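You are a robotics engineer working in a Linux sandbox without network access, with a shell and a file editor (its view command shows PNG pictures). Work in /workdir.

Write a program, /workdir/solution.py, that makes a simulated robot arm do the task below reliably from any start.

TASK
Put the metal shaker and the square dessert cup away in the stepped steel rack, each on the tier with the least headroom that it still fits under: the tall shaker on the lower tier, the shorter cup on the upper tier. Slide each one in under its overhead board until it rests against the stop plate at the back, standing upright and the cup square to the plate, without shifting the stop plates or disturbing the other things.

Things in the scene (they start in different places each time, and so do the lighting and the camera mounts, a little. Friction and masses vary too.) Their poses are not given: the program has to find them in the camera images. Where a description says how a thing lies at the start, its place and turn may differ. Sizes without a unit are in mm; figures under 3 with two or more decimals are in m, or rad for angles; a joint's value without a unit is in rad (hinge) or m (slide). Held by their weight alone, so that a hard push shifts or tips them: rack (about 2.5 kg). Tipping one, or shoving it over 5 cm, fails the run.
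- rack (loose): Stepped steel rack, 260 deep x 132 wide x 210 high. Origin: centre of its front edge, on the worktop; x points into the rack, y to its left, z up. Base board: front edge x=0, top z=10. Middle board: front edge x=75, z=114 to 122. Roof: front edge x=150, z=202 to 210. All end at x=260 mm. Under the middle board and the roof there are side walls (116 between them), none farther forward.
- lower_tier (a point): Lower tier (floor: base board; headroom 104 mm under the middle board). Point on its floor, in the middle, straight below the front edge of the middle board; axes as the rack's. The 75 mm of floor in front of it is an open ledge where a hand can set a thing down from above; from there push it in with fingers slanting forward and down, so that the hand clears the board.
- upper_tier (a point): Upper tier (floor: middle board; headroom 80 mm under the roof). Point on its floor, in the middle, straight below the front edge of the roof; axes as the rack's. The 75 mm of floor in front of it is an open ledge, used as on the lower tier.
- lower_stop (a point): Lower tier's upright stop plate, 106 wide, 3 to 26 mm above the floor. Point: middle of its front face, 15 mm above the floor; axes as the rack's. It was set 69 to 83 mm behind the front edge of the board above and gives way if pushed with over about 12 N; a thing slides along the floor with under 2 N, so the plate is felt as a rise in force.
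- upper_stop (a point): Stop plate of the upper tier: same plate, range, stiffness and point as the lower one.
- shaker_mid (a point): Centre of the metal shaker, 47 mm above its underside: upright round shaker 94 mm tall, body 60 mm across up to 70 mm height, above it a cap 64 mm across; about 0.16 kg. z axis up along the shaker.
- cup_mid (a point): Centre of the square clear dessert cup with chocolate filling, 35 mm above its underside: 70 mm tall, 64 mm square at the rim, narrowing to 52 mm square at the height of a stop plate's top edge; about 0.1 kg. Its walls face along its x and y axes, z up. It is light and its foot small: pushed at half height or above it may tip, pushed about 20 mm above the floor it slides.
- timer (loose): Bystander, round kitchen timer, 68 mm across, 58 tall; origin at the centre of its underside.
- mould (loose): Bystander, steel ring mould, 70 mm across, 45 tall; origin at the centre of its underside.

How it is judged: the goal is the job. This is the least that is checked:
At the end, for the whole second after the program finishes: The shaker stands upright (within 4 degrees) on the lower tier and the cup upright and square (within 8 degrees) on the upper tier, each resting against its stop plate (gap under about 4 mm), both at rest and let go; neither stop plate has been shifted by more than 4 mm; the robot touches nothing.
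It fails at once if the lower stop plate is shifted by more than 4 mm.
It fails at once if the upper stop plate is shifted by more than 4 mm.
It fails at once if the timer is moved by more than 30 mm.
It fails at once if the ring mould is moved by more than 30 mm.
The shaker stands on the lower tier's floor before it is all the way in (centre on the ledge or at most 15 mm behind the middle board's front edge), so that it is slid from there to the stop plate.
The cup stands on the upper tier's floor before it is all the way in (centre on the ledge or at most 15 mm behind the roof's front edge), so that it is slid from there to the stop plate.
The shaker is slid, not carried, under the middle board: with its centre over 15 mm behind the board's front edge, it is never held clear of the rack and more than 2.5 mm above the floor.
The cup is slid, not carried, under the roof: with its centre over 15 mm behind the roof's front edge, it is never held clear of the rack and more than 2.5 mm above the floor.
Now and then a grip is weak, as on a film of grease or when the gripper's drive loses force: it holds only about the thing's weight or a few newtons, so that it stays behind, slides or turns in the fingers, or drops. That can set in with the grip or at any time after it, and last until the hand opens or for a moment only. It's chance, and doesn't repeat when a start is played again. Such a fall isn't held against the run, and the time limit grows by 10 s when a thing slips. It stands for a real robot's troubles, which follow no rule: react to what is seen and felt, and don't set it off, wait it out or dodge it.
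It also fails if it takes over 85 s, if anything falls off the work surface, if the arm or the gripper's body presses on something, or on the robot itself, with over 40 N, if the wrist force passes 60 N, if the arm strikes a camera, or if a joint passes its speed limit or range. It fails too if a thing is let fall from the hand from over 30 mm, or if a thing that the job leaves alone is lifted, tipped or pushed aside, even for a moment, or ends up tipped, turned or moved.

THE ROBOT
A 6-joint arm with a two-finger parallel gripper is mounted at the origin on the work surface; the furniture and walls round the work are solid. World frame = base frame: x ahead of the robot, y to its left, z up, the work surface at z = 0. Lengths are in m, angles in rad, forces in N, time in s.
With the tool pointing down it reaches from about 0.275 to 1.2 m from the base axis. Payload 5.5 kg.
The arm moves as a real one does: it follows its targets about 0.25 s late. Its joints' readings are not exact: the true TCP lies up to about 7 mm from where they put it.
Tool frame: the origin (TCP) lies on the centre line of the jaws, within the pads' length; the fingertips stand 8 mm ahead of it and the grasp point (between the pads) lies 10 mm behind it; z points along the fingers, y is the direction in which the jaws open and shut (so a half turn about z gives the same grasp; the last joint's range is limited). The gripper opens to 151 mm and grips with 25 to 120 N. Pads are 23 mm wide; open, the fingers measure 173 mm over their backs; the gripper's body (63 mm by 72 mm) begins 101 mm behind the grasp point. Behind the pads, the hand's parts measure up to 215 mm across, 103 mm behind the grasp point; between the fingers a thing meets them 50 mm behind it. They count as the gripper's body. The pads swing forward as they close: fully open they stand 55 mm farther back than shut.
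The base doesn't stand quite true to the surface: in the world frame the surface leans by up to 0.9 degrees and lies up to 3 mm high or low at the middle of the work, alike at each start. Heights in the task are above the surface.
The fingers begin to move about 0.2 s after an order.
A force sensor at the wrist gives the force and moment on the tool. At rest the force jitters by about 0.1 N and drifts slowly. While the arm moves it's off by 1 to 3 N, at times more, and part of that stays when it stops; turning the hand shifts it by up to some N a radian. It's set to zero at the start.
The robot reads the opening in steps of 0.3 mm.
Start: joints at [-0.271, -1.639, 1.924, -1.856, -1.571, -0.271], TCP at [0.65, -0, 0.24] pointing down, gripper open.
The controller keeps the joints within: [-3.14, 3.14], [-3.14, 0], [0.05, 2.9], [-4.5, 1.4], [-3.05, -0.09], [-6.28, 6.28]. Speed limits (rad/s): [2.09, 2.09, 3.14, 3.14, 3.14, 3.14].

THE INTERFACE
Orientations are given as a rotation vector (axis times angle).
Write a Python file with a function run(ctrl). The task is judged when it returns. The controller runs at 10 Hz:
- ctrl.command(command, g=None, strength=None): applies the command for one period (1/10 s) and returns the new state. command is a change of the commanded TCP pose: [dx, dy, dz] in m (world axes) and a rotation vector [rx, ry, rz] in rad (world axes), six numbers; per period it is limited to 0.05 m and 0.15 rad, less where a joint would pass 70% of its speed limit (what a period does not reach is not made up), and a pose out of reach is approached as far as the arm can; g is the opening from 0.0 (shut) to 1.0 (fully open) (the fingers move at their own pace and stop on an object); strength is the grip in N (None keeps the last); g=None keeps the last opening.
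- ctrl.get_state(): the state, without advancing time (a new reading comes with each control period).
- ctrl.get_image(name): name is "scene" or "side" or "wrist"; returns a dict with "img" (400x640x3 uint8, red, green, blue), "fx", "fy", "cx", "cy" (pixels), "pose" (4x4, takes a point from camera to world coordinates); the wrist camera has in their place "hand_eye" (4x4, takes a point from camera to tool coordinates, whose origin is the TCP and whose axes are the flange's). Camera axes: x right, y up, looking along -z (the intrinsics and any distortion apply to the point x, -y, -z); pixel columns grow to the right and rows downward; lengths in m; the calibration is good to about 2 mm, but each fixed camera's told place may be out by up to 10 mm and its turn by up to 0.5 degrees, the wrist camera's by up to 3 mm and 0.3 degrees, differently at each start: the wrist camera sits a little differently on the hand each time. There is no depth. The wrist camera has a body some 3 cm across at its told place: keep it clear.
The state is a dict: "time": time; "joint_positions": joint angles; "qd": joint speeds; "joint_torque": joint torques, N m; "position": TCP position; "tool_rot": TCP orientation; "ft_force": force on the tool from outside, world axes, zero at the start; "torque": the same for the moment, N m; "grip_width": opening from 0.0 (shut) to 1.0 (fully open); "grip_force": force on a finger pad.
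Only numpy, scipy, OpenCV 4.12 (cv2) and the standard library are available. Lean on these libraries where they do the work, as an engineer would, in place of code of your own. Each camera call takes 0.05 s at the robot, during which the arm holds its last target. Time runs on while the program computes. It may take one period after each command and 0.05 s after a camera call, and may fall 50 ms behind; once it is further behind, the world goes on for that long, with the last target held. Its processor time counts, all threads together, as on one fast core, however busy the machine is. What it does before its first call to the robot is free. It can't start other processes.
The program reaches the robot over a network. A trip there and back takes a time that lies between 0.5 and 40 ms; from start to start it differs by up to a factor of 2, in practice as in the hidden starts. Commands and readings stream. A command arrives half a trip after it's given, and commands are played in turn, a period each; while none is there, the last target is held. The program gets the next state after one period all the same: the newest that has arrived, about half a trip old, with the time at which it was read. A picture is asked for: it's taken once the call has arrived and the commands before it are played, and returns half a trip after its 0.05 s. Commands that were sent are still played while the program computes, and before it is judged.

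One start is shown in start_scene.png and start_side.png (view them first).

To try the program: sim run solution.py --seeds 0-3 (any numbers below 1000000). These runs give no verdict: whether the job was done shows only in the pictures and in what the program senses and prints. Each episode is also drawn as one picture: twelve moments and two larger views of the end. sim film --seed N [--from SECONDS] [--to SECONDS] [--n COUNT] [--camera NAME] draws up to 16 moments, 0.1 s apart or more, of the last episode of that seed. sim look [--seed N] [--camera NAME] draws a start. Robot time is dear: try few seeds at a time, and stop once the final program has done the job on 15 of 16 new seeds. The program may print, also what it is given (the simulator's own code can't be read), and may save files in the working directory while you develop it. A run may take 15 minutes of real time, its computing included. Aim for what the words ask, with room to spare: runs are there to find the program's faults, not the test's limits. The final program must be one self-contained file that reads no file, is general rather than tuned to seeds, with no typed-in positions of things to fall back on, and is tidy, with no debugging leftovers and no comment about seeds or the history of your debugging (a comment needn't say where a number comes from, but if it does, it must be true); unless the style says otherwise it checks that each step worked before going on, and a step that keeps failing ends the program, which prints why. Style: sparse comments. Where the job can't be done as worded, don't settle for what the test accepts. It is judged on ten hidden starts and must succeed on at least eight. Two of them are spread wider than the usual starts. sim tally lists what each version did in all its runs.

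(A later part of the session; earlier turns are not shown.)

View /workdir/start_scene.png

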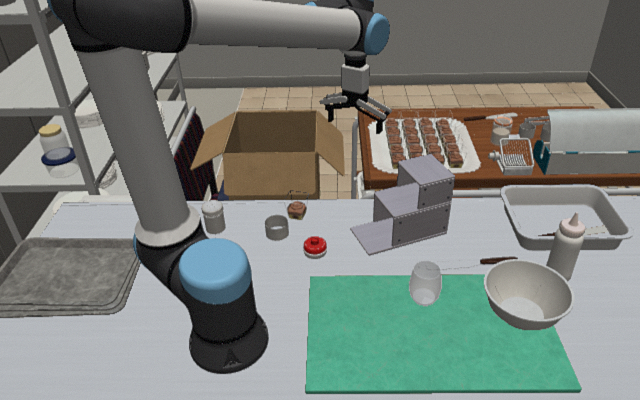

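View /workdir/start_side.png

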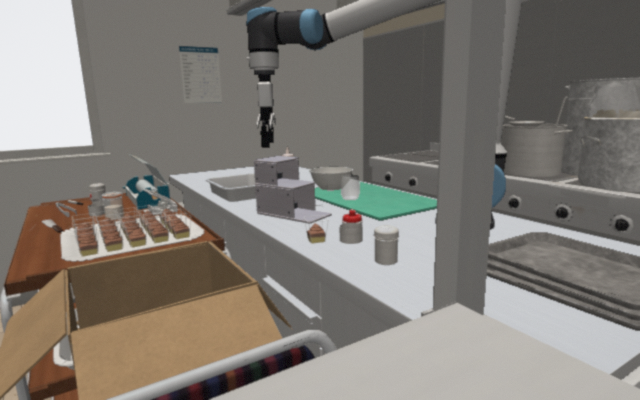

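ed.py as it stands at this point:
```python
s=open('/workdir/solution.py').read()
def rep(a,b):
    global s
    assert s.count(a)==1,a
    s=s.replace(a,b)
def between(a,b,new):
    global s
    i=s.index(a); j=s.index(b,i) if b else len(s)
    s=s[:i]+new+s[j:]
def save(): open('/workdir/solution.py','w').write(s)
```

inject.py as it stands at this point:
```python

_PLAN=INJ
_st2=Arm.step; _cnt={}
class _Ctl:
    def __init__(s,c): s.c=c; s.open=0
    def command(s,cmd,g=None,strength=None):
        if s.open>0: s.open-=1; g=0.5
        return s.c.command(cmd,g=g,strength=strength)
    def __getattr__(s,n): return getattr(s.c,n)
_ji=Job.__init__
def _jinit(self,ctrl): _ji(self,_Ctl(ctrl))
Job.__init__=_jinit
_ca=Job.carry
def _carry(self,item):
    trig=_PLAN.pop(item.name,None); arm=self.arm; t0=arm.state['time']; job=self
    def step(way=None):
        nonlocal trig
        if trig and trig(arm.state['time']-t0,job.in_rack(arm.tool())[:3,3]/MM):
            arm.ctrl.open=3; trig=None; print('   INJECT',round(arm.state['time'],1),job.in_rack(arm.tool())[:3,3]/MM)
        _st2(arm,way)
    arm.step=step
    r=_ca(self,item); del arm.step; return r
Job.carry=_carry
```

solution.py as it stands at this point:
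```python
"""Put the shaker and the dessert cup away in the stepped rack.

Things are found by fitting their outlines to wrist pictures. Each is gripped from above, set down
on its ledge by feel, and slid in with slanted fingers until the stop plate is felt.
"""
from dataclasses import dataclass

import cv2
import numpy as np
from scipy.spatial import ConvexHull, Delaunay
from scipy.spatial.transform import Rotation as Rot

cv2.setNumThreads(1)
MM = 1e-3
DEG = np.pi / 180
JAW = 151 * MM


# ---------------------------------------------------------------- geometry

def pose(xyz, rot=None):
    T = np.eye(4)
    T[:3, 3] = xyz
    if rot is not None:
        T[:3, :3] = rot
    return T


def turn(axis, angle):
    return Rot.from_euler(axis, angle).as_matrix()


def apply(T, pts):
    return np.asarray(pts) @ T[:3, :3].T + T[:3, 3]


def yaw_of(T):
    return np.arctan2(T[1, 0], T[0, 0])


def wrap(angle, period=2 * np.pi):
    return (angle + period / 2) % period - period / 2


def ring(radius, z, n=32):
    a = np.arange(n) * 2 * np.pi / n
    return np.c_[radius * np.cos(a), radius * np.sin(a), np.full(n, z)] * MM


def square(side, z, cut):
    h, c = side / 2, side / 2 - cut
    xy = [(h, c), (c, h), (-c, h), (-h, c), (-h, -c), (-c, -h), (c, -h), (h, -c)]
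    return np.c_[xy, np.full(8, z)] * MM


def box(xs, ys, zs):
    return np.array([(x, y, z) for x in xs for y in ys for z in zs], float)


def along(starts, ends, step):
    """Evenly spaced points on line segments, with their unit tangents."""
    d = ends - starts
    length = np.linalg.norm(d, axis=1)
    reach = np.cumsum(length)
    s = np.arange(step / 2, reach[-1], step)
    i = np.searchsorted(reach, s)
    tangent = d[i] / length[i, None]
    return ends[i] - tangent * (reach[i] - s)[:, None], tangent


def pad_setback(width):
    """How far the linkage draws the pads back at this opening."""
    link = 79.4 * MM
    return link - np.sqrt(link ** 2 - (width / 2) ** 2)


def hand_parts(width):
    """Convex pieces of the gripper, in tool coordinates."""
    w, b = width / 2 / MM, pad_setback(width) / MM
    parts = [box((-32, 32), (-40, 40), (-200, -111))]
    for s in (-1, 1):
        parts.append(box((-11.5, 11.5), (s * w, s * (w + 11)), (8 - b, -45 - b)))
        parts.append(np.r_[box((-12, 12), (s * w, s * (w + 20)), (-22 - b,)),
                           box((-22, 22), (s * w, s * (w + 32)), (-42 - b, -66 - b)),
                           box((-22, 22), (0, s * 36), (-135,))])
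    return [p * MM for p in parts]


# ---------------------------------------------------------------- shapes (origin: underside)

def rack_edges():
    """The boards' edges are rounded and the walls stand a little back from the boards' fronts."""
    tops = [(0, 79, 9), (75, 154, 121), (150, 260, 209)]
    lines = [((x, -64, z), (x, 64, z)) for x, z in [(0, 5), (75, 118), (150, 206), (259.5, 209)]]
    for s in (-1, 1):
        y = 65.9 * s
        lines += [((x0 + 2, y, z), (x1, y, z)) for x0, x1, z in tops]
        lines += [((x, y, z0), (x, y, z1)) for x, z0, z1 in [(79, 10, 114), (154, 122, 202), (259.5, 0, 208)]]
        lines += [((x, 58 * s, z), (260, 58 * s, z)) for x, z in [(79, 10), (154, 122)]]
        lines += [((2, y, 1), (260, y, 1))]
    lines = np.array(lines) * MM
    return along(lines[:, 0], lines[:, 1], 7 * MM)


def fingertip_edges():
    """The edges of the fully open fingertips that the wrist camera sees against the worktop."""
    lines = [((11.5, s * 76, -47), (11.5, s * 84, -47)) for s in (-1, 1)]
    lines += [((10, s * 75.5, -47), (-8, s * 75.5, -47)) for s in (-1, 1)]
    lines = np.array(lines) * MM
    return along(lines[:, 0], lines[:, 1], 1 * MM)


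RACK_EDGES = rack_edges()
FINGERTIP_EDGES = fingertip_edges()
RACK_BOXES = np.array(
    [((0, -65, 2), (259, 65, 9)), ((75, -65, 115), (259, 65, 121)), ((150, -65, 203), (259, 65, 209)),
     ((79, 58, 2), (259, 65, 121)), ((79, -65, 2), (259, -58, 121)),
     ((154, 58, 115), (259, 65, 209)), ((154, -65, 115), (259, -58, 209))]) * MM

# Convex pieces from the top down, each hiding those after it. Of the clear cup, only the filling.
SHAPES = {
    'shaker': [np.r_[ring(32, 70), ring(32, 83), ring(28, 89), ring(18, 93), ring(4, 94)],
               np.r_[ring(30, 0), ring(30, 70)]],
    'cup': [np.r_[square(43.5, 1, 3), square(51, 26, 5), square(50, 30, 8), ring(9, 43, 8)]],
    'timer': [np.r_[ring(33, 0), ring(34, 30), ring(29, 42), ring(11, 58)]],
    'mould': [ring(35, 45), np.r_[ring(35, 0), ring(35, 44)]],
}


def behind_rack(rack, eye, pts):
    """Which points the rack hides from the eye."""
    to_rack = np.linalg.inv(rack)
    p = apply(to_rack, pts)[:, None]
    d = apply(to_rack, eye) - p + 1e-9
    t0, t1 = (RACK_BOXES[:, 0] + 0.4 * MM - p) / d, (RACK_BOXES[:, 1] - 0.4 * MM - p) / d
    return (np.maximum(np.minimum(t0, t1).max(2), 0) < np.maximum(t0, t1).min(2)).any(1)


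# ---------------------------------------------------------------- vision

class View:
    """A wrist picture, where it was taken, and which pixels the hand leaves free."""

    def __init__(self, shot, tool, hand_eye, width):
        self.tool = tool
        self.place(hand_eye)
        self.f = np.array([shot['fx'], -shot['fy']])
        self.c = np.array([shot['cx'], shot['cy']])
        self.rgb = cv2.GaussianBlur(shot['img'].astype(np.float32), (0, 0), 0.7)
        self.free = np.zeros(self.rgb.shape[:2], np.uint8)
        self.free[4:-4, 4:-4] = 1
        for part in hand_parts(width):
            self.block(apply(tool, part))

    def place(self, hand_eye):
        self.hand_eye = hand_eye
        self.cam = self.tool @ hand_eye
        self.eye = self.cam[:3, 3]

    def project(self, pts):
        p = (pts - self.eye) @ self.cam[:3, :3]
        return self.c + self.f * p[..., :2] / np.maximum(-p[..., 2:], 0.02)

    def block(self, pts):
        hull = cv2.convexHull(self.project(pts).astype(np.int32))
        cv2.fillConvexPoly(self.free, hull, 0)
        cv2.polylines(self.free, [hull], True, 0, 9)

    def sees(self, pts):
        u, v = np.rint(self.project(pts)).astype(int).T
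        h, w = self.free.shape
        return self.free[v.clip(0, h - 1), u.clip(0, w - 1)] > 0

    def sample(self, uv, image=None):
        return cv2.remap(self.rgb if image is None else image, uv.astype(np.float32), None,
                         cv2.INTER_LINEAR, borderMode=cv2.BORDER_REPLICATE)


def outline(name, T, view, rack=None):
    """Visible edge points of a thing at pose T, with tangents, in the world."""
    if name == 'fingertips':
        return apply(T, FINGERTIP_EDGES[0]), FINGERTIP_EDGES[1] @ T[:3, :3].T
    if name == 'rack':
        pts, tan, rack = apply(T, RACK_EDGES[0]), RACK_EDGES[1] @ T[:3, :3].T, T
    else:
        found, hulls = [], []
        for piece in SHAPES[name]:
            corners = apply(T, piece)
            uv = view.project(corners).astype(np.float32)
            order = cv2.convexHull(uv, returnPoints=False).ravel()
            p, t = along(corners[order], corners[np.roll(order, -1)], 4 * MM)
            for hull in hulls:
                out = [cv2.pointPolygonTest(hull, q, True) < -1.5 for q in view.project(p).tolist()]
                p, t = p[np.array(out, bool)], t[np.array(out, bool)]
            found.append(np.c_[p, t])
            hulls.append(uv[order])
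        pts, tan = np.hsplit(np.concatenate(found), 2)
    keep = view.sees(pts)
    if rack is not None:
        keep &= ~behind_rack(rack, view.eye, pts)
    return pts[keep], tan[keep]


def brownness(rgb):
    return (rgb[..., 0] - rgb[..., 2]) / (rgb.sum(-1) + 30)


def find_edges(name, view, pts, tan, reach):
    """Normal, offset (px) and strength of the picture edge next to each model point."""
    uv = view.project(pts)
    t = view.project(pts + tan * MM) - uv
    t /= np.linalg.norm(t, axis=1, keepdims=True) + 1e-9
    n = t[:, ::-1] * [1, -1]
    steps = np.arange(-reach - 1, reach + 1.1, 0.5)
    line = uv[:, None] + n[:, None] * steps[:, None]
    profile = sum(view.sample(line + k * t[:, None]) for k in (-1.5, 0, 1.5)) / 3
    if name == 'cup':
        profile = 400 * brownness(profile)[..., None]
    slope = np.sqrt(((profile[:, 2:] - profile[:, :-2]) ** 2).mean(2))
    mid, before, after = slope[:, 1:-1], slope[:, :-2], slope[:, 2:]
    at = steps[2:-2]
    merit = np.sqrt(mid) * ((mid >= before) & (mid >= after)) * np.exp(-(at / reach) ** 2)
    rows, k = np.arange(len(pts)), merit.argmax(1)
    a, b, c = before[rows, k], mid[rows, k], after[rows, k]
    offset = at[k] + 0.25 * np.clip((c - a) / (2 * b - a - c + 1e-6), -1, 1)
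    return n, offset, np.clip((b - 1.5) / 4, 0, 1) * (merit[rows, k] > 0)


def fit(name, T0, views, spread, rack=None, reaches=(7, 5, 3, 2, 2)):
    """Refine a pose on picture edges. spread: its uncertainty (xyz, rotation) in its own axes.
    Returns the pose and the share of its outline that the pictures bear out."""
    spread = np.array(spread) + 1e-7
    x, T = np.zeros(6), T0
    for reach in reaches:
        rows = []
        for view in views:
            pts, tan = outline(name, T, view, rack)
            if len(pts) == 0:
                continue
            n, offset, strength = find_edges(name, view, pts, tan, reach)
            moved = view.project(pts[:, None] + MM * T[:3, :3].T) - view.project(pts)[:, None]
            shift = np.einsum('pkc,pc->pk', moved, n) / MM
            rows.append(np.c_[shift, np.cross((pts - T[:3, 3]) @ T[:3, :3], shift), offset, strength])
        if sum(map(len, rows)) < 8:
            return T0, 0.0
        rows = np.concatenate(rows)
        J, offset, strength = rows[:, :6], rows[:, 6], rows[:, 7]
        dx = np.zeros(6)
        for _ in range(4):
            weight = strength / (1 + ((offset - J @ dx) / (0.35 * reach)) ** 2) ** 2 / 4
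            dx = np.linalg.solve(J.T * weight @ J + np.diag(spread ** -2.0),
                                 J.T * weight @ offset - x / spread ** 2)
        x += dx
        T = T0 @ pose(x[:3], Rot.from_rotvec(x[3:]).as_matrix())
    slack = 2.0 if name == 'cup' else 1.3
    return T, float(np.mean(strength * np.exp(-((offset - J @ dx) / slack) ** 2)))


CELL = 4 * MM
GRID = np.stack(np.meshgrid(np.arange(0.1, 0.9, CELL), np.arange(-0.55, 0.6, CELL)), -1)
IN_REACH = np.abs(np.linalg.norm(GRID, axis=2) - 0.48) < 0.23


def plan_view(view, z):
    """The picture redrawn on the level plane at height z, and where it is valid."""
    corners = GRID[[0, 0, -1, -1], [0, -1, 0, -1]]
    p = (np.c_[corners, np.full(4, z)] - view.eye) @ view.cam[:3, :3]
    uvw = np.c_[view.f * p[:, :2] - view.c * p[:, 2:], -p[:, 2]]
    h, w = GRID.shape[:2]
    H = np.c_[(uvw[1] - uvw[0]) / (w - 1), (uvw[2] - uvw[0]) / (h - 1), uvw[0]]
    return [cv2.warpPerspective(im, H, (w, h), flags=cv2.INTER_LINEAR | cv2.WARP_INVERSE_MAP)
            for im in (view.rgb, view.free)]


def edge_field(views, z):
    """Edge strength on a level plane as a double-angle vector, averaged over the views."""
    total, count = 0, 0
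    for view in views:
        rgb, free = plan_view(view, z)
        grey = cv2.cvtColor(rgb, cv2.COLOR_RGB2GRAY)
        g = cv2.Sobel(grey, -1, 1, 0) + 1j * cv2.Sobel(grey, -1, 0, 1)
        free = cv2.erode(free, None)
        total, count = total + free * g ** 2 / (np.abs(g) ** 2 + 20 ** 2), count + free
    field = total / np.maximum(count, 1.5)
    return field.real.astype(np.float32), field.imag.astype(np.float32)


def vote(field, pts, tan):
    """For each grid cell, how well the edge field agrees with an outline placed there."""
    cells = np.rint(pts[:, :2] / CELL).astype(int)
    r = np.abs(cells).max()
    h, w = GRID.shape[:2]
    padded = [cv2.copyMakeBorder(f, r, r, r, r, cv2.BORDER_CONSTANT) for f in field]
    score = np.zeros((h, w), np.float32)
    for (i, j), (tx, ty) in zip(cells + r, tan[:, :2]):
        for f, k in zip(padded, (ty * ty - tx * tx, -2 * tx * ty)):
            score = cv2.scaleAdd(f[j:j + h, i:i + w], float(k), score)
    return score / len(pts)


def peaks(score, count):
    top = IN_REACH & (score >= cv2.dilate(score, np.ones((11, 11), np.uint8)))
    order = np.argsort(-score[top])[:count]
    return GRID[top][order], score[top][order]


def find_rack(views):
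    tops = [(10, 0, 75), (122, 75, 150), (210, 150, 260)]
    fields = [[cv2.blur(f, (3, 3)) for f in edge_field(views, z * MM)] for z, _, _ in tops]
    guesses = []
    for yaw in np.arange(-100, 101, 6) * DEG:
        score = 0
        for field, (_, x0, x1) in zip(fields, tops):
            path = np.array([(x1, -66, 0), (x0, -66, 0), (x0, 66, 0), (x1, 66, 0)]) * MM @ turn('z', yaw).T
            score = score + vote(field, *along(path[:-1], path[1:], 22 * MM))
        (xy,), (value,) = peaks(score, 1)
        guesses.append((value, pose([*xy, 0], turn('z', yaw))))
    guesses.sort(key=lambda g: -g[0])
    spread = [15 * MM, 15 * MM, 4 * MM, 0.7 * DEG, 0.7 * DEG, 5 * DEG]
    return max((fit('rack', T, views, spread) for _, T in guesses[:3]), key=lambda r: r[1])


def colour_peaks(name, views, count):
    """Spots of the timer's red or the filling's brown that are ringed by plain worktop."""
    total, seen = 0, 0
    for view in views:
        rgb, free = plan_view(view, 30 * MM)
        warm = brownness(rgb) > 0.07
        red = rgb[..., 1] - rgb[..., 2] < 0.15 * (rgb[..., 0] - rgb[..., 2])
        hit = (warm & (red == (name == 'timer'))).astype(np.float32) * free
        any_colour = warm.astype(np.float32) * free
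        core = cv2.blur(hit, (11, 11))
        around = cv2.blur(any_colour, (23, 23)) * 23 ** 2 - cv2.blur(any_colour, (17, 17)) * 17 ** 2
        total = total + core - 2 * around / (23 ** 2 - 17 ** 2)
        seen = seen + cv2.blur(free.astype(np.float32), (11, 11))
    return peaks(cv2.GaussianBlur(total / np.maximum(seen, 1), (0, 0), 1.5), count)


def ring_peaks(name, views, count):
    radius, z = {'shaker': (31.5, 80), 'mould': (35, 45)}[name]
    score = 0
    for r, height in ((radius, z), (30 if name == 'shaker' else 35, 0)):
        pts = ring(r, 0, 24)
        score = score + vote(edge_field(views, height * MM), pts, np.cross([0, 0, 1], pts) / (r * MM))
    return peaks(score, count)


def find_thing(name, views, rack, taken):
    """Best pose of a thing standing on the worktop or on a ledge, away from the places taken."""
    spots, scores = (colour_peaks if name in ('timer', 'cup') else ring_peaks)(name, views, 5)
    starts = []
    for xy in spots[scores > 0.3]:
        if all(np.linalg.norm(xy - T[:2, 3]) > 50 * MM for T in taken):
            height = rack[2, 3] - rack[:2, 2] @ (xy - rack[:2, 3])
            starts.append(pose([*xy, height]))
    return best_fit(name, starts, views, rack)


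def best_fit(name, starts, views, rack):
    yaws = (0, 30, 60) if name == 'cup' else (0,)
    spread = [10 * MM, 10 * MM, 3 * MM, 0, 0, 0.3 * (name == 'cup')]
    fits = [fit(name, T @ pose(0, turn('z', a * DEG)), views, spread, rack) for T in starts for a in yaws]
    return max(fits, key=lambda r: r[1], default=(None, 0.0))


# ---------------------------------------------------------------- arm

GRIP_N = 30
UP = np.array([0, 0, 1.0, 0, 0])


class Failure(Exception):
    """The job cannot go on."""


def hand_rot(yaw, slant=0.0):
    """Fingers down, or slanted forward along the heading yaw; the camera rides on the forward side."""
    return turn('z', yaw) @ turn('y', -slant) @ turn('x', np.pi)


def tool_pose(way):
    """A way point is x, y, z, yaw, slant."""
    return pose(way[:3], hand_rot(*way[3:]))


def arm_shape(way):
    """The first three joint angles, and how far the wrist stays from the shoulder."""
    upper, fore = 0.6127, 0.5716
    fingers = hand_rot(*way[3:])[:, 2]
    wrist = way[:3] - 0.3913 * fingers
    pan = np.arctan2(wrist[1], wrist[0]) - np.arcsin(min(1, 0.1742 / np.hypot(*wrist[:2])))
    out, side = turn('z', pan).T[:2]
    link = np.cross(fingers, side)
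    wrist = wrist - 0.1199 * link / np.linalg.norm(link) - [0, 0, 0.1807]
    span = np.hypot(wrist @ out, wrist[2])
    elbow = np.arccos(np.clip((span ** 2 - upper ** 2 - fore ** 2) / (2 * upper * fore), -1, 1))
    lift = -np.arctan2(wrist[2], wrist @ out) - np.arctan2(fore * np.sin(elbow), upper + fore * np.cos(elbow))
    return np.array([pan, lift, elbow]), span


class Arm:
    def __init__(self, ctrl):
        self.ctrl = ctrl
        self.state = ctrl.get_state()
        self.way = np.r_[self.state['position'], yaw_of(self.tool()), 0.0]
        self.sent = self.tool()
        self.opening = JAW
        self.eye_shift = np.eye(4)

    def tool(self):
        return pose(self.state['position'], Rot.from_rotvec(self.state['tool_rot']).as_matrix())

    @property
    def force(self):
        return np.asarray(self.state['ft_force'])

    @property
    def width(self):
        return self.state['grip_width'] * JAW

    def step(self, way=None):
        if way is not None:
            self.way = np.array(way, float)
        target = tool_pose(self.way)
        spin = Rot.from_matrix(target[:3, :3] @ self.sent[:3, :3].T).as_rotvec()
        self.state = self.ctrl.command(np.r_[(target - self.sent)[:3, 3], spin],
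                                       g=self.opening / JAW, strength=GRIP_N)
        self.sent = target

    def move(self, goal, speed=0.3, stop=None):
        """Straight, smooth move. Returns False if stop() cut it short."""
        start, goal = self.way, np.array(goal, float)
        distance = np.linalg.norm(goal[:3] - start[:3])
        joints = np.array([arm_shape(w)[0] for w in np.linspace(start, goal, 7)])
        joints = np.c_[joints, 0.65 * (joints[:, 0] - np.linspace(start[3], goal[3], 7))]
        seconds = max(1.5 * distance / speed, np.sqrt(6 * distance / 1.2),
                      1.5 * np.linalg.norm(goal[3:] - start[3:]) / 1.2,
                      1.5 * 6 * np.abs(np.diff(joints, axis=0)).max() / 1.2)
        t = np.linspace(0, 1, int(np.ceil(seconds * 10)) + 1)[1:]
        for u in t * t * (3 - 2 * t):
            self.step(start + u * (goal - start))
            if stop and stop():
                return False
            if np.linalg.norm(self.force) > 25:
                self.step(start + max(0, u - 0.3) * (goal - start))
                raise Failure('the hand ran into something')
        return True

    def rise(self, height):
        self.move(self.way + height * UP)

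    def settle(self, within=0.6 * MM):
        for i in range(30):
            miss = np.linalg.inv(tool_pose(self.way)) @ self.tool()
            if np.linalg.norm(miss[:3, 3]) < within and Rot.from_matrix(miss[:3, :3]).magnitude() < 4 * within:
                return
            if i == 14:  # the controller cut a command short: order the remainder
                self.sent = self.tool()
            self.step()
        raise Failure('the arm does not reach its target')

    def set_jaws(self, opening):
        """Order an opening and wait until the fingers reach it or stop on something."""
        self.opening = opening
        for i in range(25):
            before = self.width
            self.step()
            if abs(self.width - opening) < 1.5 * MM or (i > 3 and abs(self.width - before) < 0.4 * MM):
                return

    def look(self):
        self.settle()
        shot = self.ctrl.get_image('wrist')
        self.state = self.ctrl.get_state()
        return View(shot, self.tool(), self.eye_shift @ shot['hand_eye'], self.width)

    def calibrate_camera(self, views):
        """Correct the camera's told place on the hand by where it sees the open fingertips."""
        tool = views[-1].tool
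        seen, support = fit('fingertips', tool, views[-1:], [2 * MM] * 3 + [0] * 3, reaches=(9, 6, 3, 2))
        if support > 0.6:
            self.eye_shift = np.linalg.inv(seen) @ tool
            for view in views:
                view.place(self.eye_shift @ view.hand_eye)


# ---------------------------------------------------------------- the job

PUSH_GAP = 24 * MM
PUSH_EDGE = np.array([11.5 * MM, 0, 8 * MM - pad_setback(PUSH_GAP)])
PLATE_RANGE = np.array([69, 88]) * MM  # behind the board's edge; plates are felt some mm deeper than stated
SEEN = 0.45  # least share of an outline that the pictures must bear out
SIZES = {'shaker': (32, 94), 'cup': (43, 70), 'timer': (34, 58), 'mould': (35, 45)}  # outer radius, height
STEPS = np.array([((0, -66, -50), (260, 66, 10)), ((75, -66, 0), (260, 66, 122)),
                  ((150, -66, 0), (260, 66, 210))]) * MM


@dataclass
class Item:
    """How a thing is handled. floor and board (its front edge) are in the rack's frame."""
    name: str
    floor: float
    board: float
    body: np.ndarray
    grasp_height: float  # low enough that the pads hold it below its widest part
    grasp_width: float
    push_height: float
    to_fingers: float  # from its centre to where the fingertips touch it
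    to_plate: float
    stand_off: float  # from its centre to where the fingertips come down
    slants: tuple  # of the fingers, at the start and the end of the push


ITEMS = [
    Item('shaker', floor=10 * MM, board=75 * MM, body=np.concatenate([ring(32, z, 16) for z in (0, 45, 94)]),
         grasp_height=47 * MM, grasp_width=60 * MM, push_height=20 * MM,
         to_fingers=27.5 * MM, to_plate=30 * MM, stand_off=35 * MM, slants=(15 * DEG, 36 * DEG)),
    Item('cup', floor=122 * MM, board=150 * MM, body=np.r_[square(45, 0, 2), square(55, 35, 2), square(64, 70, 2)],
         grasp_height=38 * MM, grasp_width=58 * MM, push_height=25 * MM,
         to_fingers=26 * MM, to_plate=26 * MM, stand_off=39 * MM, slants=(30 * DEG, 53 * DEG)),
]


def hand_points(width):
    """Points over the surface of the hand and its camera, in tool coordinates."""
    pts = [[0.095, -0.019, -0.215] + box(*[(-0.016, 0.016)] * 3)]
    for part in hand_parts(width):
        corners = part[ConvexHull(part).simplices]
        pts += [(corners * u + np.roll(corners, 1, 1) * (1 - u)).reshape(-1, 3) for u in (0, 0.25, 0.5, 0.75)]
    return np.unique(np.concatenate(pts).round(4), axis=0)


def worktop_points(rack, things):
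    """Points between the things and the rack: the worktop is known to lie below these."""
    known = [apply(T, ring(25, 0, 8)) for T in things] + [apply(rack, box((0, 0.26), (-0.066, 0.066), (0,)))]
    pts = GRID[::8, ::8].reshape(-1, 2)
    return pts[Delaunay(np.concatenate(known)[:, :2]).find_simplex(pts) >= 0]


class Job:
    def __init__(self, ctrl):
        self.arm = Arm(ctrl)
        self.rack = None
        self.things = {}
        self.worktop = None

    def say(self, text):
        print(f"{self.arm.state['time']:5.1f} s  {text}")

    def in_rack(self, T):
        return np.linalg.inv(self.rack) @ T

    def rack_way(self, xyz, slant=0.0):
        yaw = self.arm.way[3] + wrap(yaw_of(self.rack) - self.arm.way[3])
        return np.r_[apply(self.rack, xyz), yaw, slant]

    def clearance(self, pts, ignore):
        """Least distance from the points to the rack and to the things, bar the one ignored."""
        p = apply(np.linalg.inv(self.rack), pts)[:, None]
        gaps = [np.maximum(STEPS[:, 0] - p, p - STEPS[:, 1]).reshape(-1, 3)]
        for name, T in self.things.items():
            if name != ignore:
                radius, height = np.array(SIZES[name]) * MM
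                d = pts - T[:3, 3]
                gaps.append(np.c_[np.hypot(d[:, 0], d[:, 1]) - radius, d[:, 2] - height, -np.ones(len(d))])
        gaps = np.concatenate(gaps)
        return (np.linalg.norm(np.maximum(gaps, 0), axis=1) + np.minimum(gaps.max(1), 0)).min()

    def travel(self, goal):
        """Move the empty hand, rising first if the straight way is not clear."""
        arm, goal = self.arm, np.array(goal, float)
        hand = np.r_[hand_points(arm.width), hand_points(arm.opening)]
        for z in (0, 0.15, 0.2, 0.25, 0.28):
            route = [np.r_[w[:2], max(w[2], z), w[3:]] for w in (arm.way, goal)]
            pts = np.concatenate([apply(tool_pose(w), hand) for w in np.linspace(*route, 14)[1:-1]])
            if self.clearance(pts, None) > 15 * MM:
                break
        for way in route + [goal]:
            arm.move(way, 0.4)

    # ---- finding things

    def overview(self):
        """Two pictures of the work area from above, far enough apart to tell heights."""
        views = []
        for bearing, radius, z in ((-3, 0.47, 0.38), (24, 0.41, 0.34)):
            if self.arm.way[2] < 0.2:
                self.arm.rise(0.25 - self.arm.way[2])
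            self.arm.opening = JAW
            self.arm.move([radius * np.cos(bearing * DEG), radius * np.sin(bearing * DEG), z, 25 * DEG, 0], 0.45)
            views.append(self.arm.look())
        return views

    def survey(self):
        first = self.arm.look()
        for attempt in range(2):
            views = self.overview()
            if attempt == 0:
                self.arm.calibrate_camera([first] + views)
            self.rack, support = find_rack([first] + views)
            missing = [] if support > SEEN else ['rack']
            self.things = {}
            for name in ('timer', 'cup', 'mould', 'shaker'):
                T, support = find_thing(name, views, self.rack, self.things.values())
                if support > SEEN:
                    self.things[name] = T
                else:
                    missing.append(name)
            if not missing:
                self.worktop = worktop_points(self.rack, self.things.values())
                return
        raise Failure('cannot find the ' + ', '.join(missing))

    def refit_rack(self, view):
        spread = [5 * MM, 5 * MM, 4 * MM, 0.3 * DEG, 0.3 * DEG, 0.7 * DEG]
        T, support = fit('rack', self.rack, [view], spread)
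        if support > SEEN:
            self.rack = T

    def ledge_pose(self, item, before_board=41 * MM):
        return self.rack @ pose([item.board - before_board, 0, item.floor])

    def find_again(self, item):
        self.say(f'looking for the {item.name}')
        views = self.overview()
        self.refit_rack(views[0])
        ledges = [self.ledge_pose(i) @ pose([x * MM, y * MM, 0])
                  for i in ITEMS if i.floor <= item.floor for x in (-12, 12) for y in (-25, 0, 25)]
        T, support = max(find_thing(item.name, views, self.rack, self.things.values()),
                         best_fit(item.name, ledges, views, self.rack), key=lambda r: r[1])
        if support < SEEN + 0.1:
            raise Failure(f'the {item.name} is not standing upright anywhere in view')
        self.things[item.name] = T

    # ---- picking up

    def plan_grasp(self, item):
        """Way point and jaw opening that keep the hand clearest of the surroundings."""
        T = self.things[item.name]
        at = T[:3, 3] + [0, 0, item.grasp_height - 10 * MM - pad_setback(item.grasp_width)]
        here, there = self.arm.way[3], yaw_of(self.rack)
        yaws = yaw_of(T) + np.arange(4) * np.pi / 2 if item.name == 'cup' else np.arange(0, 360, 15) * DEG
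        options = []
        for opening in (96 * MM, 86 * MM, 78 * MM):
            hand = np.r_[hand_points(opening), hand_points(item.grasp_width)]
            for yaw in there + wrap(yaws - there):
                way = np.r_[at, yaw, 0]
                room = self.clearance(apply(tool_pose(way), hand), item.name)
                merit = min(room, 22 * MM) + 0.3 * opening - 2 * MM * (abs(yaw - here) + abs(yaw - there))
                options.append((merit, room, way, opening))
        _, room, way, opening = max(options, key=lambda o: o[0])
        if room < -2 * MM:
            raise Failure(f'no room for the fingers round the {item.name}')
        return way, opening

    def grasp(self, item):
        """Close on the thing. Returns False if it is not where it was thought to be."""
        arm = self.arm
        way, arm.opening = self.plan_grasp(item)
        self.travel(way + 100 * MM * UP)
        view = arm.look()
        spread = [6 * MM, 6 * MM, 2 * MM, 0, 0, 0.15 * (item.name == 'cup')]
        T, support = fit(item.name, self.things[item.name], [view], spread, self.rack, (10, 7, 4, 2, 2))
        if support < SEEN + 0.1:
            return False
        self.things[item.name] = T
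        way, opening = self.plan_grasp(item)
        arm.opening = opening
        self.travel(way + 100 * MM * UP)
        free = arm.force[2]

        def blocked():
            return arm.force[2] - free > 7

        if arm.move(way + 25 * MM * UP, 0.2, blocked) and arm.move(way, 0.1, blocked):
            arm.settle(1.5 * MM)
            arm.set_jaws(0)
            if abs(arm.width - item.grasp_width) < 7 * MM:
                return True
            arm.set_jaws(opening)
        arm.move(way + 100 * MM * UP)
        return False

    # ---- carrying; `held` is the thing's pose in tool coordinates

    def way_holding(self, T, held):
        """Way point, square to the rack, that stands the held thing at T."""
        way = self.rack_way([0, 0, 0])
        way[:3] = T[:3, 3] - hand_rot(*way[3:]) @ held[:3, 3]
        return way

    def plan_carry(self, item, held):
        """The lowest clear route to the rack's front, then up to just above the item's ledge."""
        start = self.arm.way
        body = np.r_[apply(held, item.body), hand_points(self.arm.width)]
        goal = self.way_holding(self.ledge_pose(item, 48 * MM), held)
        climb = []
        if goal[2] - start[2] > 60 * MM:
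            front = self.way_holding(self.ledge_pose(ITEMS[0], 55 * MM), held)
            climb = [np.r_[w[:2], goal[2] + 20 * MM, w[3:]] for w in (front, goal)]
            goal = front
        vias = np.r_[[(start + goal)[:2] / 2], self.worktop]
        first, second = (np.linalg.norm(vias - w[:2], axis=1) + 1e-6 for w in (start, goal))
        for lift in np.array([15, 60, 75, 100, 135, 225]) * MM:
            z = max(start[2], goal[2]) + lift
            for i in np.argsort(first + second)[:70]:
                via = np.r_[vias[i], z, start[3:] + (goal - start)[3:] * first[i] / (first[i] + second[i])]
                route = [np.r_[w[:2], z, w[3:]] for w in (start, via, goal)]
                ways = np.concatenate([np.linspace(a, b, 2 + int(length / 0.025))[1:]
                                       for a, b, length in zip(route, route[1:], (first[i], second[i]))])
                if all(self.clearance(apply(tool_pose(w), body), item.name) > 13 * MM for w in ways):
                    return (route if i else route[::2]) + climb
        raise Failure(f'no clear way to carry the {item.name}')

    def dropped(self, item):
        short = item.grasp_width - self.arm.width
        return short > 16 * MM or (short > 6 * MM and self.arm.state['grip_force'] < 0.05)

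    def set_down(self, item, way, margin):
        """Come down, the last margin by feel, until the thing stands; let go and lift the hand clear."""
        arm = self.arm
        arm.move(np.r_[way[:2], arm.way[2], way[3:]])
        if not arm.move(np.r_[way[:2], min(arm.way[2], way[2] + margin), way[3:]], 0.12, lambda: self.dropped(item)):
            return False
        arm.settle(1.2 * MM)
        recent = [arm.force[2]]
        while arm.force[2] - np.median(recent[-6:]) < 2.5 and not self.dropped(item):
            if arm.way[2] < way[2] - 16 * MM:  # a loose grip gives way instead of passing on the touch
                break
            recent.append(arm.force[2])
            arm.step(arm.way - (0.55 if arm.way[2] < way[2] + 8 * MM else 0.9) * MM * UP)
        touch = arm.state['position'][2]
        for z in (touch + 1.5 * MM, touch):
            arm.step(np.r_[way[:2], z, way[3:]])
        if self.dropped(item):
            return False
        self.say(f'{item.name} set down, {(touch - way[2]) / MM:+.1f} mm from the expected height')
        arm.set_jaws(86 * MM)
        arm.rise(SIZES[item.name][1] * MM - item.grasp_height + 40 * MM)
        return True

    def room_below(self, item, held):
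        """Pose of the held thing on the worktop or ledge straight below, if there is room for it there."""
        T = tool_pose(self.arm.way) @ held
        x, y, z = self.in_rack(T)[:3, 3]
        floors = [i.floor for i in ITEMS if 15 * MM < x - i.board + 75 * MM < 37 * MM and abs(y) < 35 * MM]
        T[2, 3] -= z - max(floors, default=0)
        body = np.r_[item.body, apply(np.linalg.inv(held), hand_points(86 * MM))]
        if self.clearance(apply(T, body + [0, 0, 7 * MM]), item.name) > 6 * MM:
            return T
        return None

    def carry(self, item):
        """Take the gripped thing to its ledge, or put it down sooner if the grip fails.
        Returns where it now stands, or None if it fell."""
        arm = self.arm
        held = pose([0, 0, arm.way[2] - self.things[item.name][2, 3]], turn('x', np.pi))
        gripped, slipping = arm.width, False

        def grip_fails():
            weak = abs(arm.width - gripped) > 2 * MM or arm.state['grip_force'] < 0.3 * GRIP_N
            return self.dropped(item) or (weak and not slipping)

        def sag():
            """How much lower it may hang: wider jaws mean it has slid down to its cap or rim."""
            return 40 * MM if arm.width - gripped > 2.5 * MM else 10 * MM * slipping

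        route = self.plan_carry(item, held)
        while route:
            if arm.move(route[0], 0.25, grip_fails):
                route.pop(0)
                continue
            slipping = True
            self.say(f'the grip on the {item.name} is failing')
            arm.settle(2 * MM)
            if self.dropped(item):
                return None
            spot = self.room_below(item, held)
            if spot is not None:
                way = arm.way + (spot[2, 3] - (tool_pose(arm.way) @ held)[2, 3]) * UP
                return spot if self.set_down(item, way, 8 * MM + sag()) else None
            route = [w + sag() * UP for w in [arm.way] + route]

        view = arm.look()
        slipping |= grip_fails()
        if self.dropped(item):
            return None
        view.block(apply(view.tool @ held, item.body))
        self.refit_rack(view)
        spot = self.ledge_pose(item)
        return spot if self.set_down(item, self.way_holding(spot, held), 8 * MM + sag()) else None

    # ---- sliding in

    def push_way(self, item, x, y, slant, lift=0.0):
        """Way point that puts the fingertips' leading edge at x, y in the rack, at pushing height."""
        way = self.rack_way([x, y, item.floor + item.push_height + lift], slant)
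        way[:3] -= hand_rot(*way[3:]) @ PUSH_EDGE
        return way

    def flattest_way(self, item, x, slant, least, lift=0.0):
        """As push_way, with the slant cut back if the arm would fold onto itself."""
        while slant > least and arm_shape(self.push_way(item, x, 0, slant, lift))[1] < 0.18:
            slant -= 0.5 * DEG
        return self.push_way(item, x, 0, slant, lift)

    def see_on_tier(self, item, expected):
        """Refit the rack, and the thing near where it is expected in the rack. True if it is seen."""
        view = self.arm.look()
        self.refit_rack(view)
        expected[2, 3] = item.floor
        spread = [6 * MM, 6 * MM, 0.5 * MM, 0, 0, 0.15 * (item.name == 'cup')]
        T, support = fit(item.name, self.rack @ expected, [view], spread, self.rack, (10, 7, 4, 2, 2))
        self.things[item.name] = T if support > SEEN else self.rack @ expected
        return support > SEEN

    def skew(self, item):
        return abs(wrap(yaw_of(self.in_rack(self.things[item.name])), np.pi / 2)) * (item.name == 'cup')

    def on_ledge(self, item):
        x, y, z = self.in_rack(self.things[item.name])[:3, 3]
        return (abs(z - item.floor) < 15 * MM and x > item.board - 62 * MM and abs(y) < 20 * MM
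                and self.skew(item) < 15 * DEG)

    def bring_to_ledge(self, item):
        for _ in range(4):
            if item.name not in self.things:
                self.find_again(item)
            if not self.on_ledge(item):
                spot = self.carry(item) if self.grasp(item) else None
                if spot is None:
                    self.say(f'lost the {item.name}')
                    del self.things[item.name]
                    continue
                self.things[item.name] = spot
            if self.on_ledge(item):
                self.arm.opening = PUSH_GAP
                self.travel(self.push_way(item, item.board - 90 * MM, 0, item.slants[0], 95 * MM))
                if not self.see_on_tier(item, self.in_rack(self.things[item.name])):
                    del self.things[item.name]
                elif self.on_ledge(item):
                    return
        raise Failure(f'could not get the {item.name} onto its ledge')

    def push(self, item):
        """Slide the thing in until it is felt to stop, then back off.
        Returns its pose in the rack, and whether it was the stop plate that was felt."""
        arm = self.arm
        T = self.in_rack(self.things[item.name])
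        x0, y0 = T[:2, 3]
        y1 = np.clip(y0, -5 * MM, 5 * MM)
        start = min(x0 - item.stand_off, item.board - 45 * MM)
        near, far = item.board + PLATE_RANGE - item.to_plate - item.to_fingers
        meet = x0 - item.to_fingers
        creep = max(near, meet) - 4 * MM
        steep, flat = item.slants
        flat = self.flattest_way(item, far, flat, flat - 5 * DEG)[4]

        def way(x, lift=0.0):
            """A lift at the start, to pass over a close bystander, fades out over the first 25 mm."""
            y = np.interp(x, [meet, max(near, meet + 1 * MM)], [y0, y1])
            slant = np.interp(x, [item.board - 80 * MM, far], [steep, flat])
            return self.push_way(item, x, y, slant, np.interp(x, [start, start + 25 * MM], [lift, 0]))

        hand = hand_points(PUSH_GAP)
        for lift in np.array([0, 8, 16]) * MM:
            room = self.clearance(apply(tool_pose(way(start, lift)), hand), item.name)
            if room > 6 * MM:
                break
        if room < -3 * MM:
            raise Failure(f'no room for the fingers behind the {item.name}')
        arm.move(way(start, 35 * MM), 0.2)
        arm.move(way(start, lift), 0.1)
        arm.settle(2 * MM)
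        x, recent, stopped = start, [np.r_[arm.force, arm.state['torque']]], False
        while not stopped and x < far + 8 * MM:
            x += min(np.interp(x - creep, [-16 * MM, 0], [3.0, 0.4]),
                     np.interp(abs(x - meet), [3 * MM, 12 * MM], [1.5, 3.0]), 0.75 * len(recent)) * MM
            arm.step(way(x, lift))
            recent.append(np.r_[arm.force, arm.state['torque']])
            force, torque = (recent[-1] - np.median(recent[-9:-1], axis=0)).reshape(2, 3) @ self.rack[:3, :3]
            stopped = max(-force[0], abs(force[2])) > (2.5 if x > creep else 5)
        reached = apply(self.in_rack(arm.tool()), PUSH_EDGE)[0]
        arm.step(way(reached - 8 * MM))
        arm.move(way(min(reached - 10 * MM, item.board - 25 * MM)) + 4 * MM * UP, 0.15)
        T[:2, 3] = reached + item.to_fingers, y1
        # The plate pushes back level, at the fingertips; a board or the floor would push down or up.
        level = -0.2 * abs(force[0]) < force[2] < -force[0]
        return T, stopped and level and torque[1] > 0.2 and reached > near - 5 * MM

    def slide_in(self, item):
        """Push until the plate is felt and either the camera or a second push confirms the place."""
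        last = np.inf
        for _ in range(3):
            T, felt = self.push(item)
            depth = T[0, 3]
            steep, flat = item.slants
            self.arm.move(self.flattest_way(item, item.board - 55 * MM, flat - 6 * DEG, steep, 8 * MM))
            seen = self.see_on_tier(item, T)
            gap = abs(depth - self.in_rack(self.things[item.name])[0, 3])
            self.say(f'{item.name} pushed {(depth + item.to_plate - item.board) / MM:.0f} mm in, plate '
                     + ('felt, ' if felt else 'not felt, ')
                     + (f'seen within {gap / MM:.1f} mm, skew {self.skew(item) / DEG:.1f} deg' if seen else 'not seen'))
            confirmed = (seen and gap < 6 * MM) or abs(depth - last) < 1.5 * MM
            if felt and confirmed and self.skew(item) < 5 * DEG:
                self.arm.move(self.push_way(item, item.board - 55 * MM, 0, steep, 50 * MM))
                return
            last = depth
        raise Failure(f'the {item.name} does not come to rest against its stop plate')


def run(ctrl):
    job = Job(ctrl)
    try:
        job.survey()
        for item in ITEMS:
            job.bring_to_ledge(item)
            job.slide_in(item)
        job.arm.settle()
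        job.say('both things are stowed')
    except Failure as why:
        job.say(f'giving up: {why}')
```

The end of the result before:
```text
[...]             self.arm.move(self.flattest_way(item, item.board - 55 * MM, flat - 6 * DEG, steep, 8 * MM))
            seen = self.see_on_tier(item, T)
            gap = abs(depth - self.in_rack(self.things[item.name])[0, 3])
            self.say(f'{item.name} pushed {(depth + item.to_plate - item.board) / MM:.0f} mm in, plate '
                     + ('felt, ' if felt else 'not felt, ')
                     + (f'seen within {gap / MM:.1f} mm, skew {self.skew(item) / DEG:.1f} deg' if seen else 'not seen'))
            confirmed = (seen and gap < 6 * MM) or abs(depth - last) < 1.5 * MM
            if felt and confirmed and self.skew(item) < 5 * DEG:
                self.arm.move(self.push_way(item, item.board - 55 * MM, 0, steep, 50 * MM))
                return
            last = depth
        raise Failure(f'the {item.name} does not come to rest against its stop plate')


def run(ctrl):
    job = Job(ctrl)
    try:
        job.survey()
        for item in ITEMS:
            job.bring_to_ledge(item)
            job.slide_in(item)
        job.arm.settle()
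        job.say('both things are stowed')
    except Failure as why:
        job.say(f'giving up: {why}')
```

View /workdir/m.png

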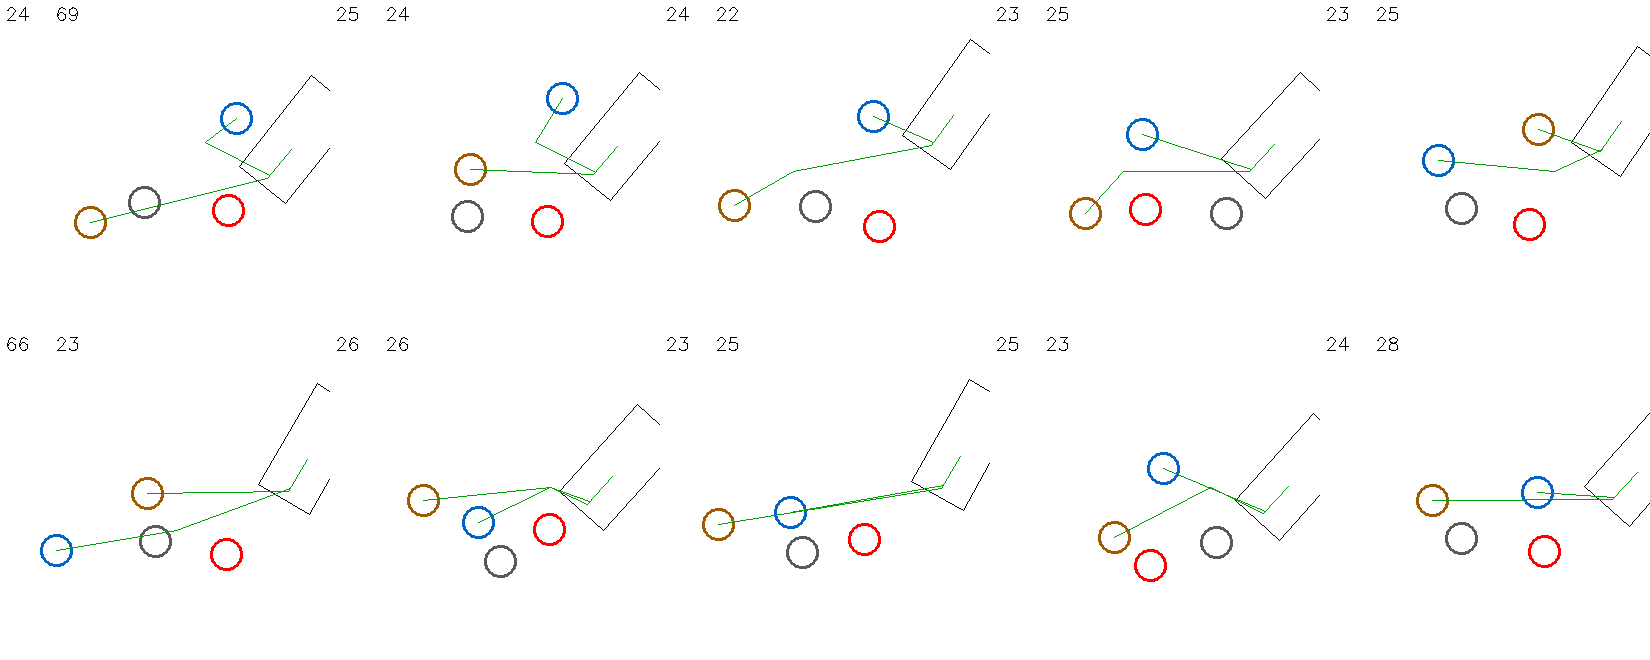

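```bash
cd /workdir; python3 - <<'E'
from ed import *
rep('''    def sample(self, uv, image=None):
        return cv2.remap(self.rgb if image is None else image, uv.astype(np.float32), None,
                         cv2.INTER_LINEAR, borderMode=cv2.BORDER_REPLICATE)''','''    def sample(self, uv):
        return cv2.remap(self.rgb, uv.astype(np.float32), None, cv2.INTER_LINEAR, borderMode=cv2.BORDER_REPLICATE)''')
save()
E
sed 's/if s.open>0: s.open-=1; g=0.5/pass/; s/return s.c.command(cmd,g=g,strength=strength)/r=dict(s.c.command(cmd,g=g,strength=strength)); r["grip_force"]*=(.1 if s.open>0 else 1); s.open-=1; return r/' inject.py > inject2.py
(cat solution.py dbg.py; echo "INJ={'shaker':lambda t,p:t>1.0,'cup':lambda t,p:p[2]>70 and p[0]>0}"; cat inject2.py) > dev.py; sim run dev.py --seeds 5
```

```text
seed 5: ran (64.9 s, 0.55 s of it while the program computed)
  peaks (forces smoothed over 0.04 s; joint_speed as a share of its limit): {'wrist_N': 13.11, 'joint_speed': 0.46}
  printed:
       INJECT 9.5 [12.56 64.65 56.06]
      9.6 s  the grip on the shaker is failing
     12.6 s  shaker set down, +1.6 mm from the expected height
     25.1 s  shaker pushed 74 mm in, plate felt, seen within 1.0 mm, skew 0.0 deg
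       INJECT 34.3 [19.41  0.28 78.7 ]
     34.4 s  the grip on the cup is failing
     39.7 s  cup set down, -1.2 mm from the expected height
     49.4 s  cup set down, +0.1 mm from the expected height
     62.5 s  cup pushed 77 mm in, plate felt, seen within 0.9 mm, skew 0.4 deg
     63.6 s  both things are stowed
    log 67695
seed 5 drawn, picture: /workdir/pics/film_16_5.png
1 run
```

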